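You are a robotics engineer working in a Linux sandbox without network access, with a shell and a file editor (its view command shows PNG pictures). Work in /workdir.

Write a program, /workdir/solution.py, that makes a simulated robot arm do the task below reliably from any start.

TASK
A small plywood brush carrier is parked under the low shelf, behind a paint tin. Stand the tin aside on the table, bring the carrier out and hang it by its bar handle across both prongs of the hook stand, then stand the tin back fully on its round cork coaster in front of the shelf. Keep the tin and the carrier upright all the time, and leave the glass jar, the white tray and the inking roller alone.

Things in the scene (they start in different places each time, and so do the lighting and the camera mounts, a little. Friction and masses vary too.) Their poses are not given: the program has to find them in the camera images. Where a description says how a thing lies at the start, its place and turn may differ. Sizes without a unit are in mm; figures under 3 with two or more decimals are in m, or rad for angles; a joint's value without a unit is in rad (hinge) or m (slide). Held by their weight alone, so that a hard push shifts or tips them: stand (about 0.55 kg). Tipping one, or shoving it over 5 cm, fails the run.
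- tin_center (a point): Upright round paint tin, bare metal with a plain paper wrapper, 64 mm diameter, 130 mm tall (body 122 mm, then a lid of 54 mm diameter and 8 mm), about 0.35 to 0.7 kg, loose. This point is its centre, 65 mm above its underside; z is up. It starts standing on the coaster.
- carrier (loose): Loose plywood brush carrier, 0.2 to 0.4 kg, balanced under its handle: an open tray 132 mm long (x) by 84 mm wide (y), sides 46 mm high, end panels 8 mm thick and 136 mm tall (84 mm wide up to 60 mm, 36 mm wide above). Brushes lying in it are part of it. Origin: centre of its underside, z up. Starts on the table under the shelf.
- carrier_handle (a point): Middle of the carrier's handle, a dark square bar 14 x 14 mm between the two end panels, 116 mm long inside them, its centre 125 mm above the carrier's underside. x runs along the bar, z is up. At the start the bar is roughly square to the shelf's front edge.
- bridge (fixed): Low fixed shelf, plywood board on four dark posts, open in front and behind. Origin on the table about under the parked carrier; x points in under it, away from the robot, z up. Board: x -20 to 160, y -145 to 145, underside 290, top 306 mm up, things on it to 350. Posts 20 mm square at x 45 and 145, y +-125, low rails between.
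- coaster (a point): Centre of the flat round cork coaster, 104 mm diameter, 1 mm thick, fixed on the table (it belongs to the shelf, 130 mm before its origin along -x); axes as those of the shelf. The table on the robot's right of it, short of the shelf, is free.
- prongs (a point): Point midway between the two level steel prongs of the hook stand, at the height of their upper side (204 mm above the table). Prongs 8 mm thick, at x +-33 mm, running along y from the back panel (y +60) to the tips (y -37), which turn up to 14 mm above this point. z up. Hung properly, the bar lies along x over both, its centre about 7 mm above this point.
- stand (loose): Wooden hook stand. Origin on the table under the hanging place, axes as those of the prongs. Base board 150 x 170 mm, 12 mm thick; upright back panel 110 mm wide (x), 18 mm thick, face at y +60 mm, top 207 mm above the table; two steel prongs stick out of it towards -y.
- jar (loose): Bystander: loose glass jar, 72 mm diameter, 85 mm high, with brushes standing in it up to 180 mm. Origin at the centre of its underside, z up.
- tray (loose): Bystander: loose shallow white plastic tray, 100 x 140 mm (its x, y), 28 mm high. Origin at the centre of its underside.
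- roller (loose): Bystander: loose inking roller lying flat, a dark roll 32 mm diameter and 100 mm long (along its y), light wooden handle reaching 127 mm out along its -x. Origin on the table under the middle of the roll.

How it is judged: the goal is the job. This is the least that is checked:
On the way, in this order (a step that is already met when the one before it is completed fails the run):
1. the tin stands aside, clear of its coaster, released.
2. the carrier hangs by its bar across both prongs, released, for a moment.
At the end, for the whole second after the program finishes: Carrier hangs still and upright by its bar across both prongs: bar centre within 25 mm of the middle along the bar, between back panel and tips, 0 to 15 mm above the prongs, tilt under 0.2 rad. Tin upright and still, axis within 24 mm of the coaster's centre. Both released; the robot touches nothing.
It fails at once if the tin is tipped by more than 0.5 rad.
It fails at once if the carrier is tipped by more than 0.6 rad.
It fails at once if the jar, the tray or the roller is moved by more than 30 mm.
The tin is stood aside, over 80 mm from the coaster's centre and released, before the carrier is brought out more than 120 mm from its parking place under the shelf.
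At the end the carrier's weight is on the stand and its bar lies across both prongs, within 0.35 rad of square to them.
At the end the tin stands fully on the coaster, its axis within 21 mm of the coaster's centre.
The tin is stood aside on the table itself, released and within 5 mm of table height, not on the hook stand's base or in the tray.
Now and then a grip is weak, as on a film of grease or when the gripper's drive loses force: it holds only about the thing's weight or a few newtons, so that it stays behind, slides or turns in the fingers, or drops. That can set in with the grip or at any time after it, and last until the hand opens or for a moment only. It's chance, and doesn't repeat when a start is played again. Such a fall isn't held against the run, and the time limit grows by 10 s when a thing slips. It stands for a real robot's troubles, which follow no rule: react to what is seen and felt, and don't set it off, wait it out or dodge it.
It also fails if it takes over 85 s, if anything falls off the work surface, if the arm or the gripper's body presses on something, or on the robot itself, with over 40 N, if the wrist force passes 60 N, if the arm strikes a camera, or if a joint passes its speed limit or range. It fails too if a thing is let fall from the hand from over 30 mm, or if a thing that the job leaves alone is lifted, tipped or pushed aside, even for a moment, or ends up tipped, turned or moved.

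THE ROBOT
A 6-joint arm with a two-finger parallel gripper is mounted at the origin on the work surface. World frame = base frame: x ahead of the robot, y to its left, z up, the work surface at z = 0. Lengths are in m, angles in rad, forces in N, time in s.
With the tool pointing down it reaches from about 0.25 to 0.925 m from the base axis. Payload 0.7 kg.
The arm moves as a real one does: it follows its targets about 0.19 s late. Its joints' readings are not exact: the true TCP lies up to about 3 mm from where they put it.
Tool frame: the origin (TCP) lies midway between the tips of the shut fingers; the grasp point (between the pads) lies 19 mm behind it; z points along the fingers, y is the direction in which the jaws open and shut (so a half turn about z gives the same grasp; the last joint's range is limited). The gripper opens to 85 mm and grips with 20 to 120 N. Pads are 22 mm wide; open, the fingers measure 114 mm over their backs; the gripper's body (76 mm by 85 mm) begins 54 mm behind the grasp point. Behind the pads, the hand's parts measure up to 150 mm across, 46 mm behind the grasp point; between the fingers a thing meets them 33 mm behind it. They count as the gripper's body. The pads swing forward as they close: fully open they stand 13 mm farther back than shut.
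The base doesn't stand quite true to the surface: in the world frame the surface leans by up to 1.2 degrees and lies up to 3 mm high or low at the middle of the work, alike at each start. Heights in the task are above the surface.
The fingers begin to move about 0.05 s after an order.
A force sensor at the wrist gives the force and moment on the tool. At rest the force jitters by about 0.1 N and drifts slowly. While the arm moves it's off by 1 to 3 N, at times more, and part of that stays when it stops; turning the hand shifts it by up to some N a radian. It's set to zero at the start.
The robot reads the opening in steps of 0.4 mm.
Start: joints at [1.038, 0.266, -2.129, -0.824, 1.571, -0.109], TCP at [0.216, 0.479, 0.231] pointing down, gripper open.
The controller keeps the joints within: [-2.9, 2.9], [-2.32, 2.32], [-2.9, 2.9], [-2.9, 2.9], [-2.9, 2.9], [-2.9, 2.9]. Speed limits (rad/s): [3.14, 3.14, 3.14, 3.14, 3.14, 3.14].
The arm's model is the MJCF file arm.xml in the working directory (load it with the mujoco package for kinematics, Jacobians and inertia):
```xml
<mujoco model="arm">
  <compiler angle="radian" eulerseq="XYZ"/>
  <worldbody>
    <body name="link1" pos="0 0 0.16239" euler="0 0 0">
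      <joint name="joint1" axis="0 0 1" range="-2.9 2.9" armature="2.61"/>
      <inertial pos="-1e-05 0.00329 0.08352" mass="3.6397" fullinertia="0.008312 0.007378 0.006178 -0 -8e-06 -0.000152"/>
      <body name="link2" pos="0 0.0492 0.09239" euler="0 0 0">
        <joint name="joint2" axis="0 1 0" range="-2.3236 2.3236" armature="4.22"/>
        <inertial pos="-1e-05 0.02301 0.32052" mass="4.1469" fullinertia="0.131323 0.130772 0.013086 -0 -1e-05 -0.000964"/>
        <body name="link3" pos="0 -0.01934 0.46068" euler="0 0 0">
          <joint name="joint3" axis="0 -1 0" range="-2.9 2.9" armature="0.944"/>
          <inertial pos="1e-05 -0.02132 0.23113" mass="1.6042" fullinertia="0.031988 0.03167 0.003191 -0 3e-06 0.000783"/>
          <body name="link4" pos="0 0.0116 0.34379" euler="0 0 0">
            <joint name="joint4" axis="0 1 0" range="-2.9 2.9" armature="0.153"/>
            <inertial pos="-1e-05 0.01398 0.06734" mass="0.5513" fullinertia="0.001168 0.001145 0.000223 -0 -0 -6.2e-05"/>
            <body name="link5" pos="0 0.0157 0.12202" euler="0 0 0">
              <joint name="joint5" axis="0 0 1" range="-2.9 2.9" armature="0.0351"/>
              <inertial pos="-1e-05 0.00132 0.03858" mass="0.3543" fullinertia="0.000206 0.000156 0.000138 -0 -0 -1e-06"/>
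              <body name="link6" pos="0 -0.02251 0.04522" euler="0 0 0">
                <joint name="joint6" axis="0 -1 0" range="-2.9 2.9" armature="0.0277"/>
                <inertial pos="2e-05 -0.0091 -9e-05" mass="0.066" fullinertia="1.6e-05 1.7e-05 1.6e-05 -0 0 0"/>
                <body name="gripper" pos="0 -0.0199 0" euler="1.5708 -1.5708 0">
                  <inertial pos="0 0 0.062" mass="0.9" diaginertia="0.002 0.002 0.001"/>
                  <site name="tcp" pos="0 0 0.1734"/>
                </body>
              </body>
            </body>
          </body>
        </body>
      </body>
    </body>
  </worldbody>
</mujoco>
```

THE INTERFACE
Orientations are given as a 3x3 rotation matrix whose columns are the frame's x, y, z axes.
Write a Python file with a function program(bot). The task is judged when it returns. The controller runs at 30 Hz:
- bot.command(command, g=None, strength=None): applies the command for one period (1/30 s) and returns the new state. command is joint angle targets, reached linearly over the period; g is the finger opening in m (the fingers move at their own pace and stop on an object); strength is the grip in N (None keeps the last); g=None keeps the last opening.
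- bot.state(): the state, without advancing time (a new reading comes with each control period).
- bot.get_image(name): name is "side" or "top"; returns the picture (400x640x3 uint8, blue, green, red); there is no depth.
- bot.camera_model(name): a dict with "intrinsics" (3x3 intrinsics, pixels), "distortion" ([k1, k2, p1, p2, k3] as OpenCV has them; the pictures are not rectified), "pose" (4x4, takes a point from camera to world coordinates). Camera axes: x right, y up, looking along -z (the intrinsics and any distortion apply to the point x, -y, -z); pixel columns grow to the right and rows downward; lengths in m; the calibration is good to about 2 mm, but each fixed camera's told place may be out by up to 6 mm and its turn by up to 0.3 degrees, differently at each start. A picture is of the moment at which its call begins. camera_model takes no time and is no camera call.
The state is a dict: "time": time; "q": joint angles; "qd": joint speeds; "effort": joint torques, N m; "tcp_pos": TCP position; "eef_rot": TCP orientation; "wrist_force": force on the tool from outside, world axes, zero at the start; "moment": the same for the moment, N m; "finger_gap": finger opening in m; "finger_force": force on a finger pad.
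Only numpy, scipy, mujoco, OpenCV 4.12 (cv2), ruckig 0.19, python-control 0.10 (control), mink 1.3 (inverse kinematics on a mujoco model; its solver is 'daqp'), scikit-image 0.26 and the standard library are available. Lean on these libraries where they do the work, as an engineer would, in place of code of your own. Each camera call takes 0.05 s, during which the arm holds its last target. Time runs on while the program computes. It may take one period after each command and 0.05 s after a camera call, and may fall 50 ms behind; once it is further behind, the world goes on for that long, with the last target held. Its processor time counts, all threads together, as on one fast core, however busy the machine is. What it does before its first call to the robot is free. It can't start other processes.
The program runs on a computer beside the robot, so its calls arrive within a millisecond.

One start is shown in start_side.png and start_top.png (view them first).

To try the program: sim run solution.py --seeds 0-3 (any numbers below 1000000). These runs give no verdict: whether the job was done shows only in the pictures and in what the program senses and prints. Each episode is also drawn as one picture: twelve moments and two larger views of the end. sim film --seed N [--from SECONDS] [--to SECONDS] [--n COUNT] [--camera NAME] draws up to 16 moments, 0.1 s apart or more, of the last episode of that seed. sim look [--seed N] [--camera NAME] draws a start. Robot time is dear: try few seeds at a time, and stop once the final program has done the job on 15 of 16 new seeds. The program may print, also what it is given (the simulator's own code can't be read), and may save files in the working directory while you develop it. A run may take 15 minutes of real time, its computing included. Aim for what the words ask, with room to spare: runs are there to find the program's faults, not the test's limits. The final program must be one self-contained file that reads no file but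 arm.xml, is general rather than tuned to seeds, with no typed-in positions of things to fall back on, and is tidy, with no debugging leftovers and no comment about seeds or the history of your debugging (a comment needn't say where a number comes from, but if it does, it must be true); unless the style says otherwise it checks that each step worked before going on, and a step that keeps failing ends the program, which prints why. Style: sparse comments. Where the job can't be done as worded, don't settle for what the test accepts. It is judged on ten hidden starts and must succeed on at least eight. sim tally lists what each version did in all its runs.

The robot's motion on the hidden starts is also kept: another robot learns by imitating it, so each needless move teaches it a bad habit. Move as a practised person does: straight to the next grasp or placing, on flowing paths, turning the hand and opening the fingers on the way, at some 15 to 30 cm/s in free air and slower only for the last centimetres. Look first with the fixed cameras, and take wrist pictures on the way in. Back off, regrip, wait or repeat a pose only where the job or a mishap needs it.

View /workdir/start_side.png

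View /workdir/start_top.png

```bash
cd /workdir; ls -la; cat arm.xml | head -5; sim --help; nproc; python -V
```

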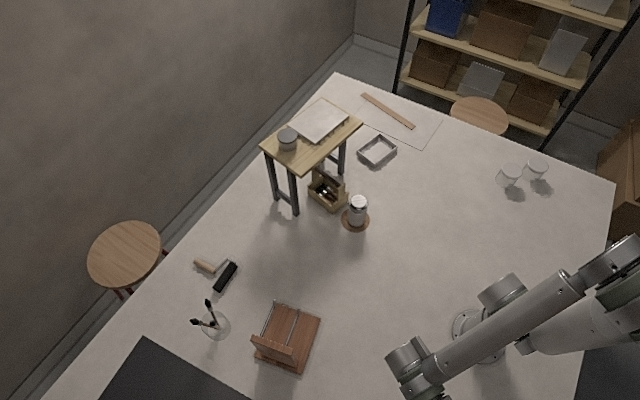

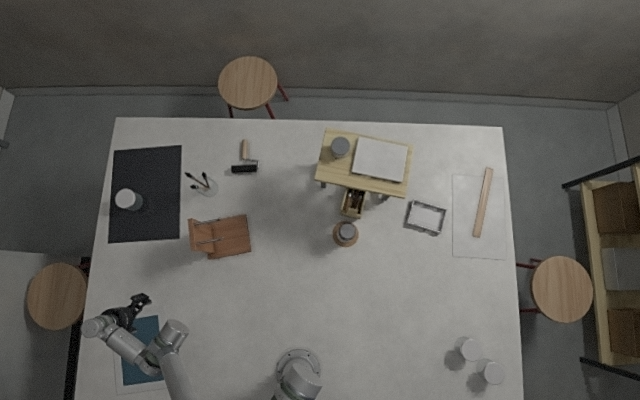

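```text
total 688
drwxr-xr-x  3 agent agent   4096 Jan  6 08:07 .
drwxr-xr-x 23 root  root    4096 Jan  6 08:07 ..
-rw-r--r--  1 agent agent   2070 Jan  1  1970 arm.xml
drwxr-xr-x  2 agent agent   4096 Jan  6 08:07 pics
-rw-r--r--  1 agent agent 360255 Jan  1  1970 start_side.png
-rw-r--r--  1 agent agent 327639 Jan  1  1970 start_top.png
<mujoco model="arm">
  <compiler angle="radian" eulerseq="XYZ"/>
  <worldbody>
    <body name="link1" pos="0 0 0.16239" euler="0 0 0">
      <joint name="joint1" axis="0 0 1" range="-2.9 2.9" armature="2.61"/>
usage: sim [-h] {run,look,film,tally} ...

positional arguments:
  {run,look,film,tally}

options:
  -h, --help            show this help message and exit
4
Python 3.13.15
```

```bash
cd /workdir; for c in run look film tally; do sim $c --help; done; ls pics; pip list 2>/dev/null
cat > grab.py <<'E'
import numpy as np, pickle, time, os
def program(bot):
    d={n:(bot.get_image(n),bot.camera_model(n)) for n in ("side","top")}
    d['state']=bot.state()
    os.makedirs('data',exist_ok=True)
    k=len(os.listdir('data'))
    pickle.dump(d,open('data/%03d_%d.pkl'%(k,os.getpid()),'wb'))
    print(k,d['side'][1],d['top'][1],d['state'])
E
time sim run grab.py --seeds 0
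```

```text
usage: sim run [-h] [--seeds SEEDS] [--film] program

positional arguments:
  program

options:
  -h, --help     show this help message and exit
  --seeds SEEDS
  --film
usage: sim look [-h] [--seed SEED] [--camera CAMERA]

options:
  -h, --help       show this help message and exit
  --seed SEED
  --camera CAMERA
usage: sim film [-h] [--seed SEED] [--from START] [--to STOP] [--n N]
                [--camera CAMERA]

options:
  -h, --help       show this help message and exit
  --seed SEED
  --from START
  --to STOP
  --n N
  --camera CAMERA
usage: sim tally [-h] [program]

positional arguments:
  program

options:
  -h, --help  show this help message and exit
seed 0: ran (1.4 s)
  peaks (forces smoothed over 0.04 s; joint_speed as a share of its limit): {'wrist_N': 0.02, 'joint_speed': 0.0}
  printed:
    0 {'intrinsics': array([[359.40880291,   0.        , 319.01414028],
           [  0.        , 359.40880291, 202.20064641],
           [  0.        ,   0.        ,   1.        ]]), 'distortion': array([-0.05534221,  0.        ,  0.        ,  0.        ,  0.        ]), 'pose': array([[-0.81654435,  0.48383761, -0.31489125,  0.25378864],
           [-0.57727257, -0.68112392,  0.45036273,  0.43916205],
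           [ 0.00342246,  0.54951922,  0.83547407,  1.08689189],
           [ 0.        ,  0.        ,  0.        ,  1.        ]])} {'intrinsics': array([[324.01781007,   0.        , 322.20373101],
           [  0.        , 324.01781007, 199.78487271],
           [  0.        ,   0.        ,   1.        ]]), 'distortion': array([-0.06399398,  0.        ,  0.        ,  0.        ,  0.        ]), 'pose': array([[-0.0241465 ,  0.97343421, -0.22769011,  0.3532581 ],
           [-0.99964864, -0.02600147, -0.00515041, -0.08269629],
           [-0.01093386,  0.22748574,  0.97372003,  1.24870085],
           [ 0.        ,  0.        ,  0.        ,  1.        ]])} {'time': 0.1, 'q': array([ 1.03789982,  0.26621077, -2.12906633, -0.82313641,  1.57080081,
           -0.10909919]), 'qd': array([ 0.00157912,  0.0009063 ,  0.00028184,  0.00068032, -0.00063293,
            0.00087768]), 'effort': array([ 2.72403880e-02, -1.68660256e+01,  9.11942557e+00, -2.48276548e+00,
           -4.25879104e-02,  1.27920594e-02]), 'tcp_pos': array([0.21573154, 0.47827654, 0.23078874]), 'eef_rot': array([[ 4.11224338e-01,  9.11533911e-01, -6.86838927e-04],
           [ 9.11533191e-01, -4.11224884e-01, -1.15566819e-03],
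           [-1.33587600e-03, -1.50837593e-04, -9.99999096e-01]]), 'wrist_force': array([-0.00197459, -0.1010489 ,  0.04339528]), 'moment': array([-0.00158785,  0.0042101 ,  0.00081933]), 'finger_force': 0.0, 'finger_gap': 0.085275}
1 run

real	0m2.033s
user	0m0.018s
sys	0m0.008s
```

```bash
cd /workdir; sed -i 's/    print(k.*/    print(k)/' grab.py; for s in $(seq 1 15); do sim run grab.py --seeds $s | tail -2|head -1; done; ls data pics; sim look --seed 1; sim tally
```

```text
    1
    2
    3
    4
    5
    6
    7
    8
    9
    10
    11
    12
    13
    14
    15
data:
000_922.pkl
001_1043.pkl
002_1145.pkl
003_1247.pkl
004_1349.pkl
005_1451.pkl
006_1553.pkl
007_1655.pkl
008_1757.pkl
009_1859.pkl
010_1961.pkl
011_2063.pkl
012_2165.pkl
013_2267.pkl
014_2369.pkl
015_2471.pkl

pics:
picture: /workdir/pics/look_1.png
version 1, grab.py: 1 runs, on seeds 0; peak wrist force 0 N, highest fall 0 mm, largest shift of a thing to be left alone 0 mm
version 2, grab.py: 15 runs, on seeds 1-15; peak wrist force 0 N, highest fall 0 mm, largest shift of a thing to be left alone 0 mm
The program as it stands hasn't run.
```

```bash
cd /workdir; cat > util.py <<'E'
import pickle,glob,numpy as np,cv2
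def load(k): return pickle.load(open(glob.glob('data/%03d_*'%k)[0],'rb'))
E
python -c "
from util import *
for n,(x0,x1,y0,y1) in (('top',(140,500,90,310)),('side',(140,500,60,400))):
  ims=[load(k)[n][0][y0:y1,x0:x1] for k in range(16)]
  cv2.imwrite('pics/m_%s.png'%n,np.vstack([np.hstack(ims[i*4:i*4+4]) for i in range(4)]))
for k in range(16): d=load(k);print(d['side'][1]['pose'][:3,3].round(3),d['top'][1]['pose'][:3,3].round(3),d['top'][1]['intrinsics'][0,0])
"
```

View /workdir/pics/m_top.png

View /workdir/pics/m_side.png

View /workdir/pics/look_1.png

```text
[0.254 0.439 1.087] [ 0.353 -0.083  1.249] 324.01781006576476
[0.253 0.454 1.103] [ 0.335 -0.073  1.27 ] 324.01781006576476
[0.25  0.457 1.125] [ 0.346 -0.056  1.277] 324.01781006576476
[0.233 0.463 1.088] [ 0.36  -0.072  1.276] 324.01781006576476
[0.268 0.425 1.117] [ 0.337 -0.085  1.271] 324.01781006576476
[0.235 0.451 1.106] [ 0.347 -0.061  1.26 ] 324.01781006576476
[0.254 0.441 1.1  ] [ 0.373 -0.087  1.263] 324.01781006576476
[0.236 0.435 1.107] [ 0.334 -0.081  1.253] 324.01781006576476
[0.267 0.441 1.126] [ 0.366 -0.064  1.267] 324.01781006576476
[0.267 0.455 1.11 ] [ 0.346 -0.073  1.275] 324.01781006576476
[0.269 0.459 1.125] [ 0.373 -0.08   1.279] 324.01781006576476
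[0.26  0.437 1.129] [ 0.343 -0.081  1.28 ] 324.01781006576476
[0.237 0.456 1.12 ] [ 0.354 -0.064  1.262] 324.01781006576476
[0.242 0.444 1.118] [ 0.371 -0.076  1.276] 324.01781006576476
[0.245 0.436 1.105] [ 0.367 -0.073  1.267] 324.01781006576476
[0.248 0.45  1.117] [ 0.343 -0.068  1.275] 324.01781006576476
```

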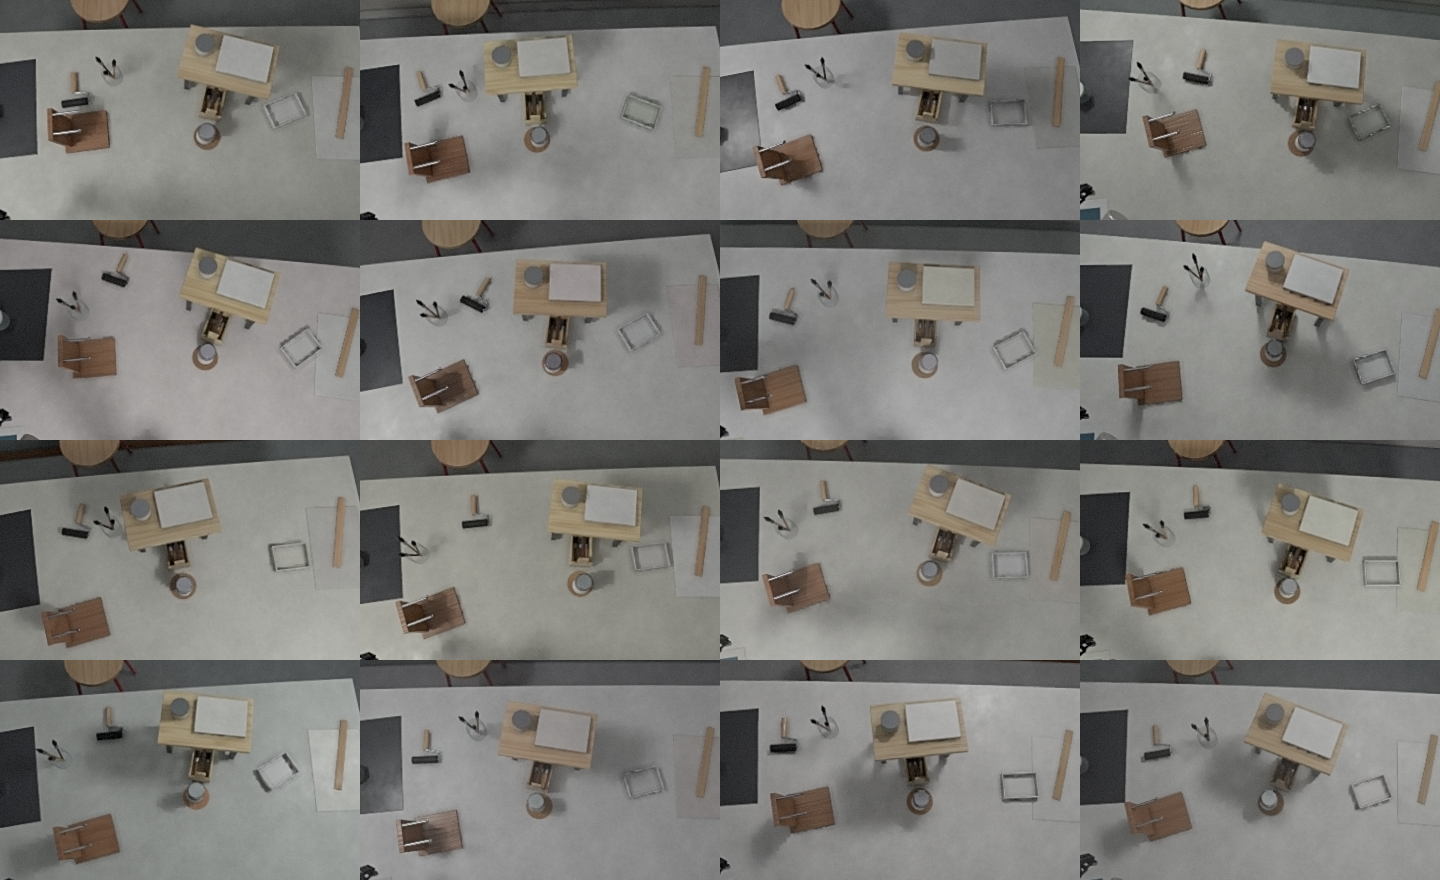

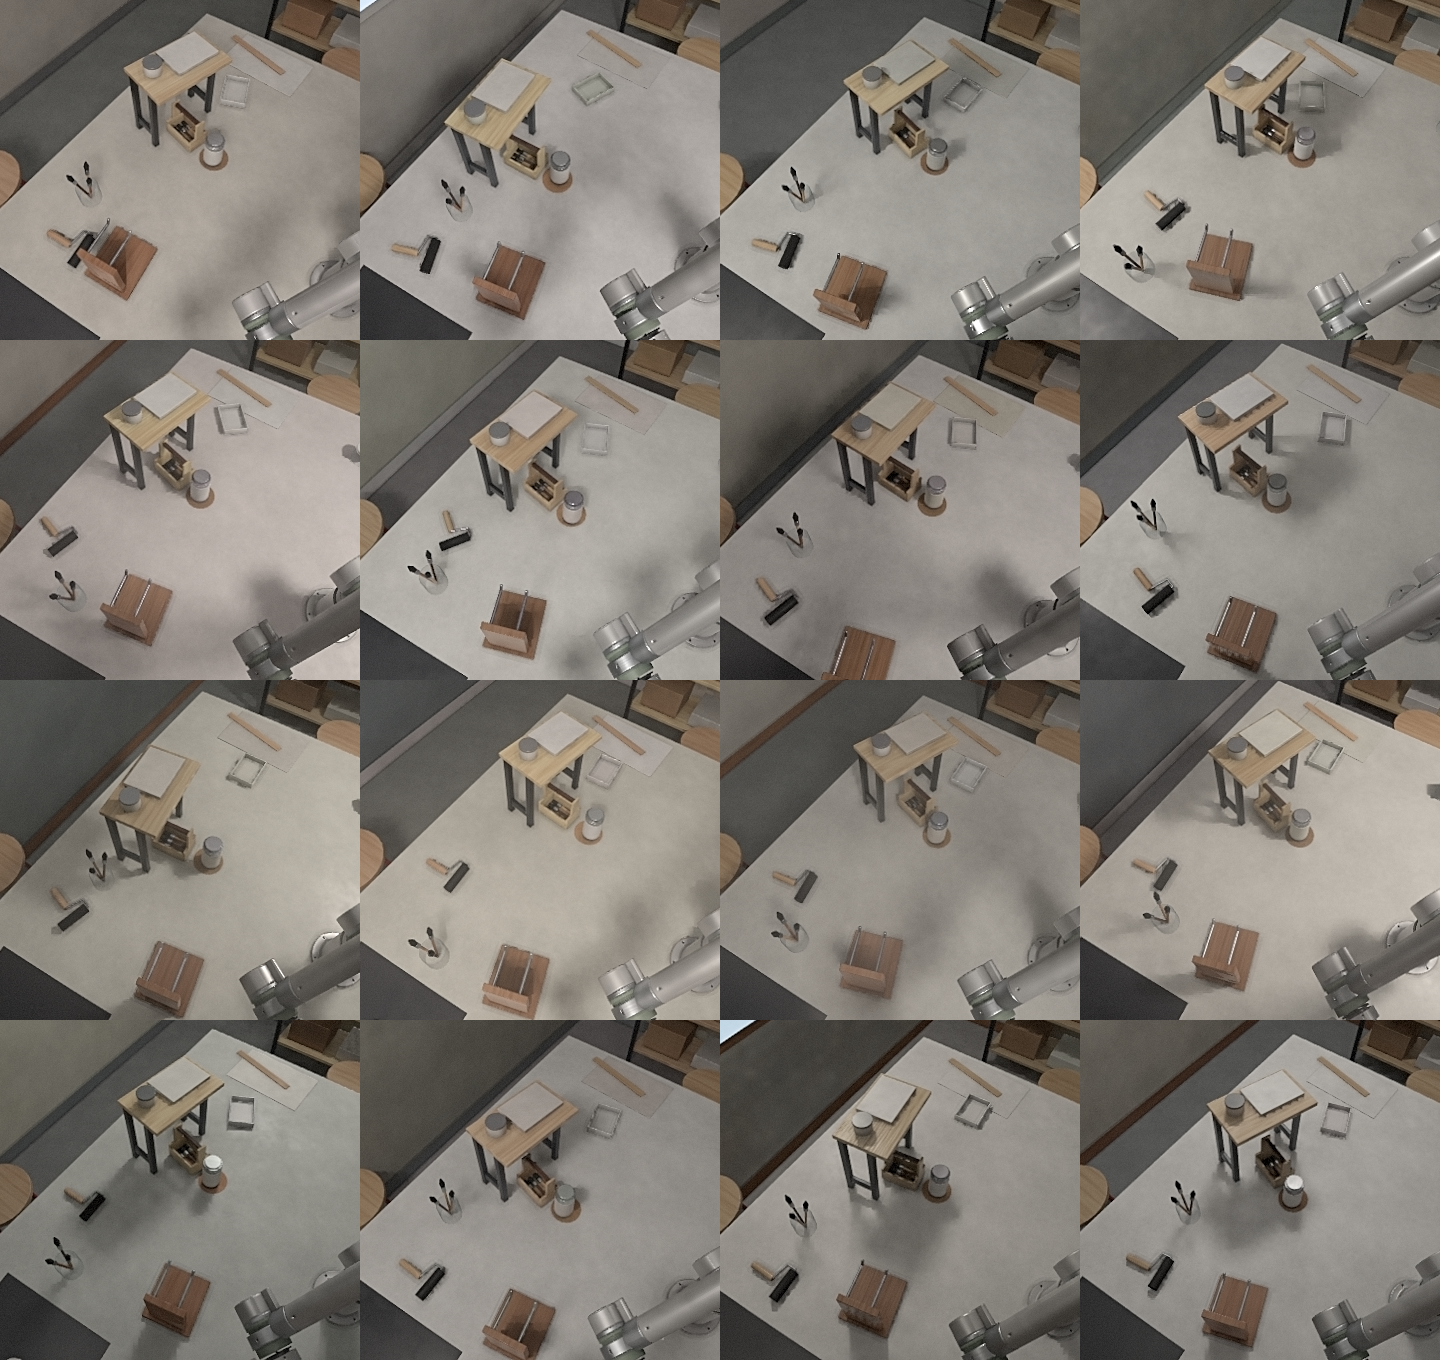

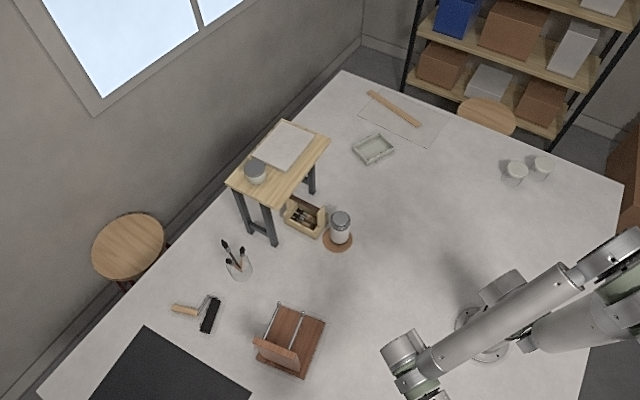

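```bash
cd /workdir; python -c "
from util import *
def crop(k,n,cx,cy,r=50): 
  im=cv2.copyMakeBorder(load(k)[n][0],60,60,60,60,0)[cy+60-r:cy+60+r,cx+60-r:cx+60+r]; return cv2.resize(cv2.convertScaleAbs(im,alpha=1.5),None,fx=5,fy=5,interpolation=cv2.INTER_CUBIC)
a=np.hstack([crop(1,'top',315,205),crop(1,'side',320,220),crop(9,'side',355,190)])
b=np.hstack([crop(1,'top',218,248),crop(1,'side',290,340),crop(13,'top',210,262)])
cv2.imwrite('pics/z.png',np.vstack([a,b]))
"
```

View /workdir/pics/z.png

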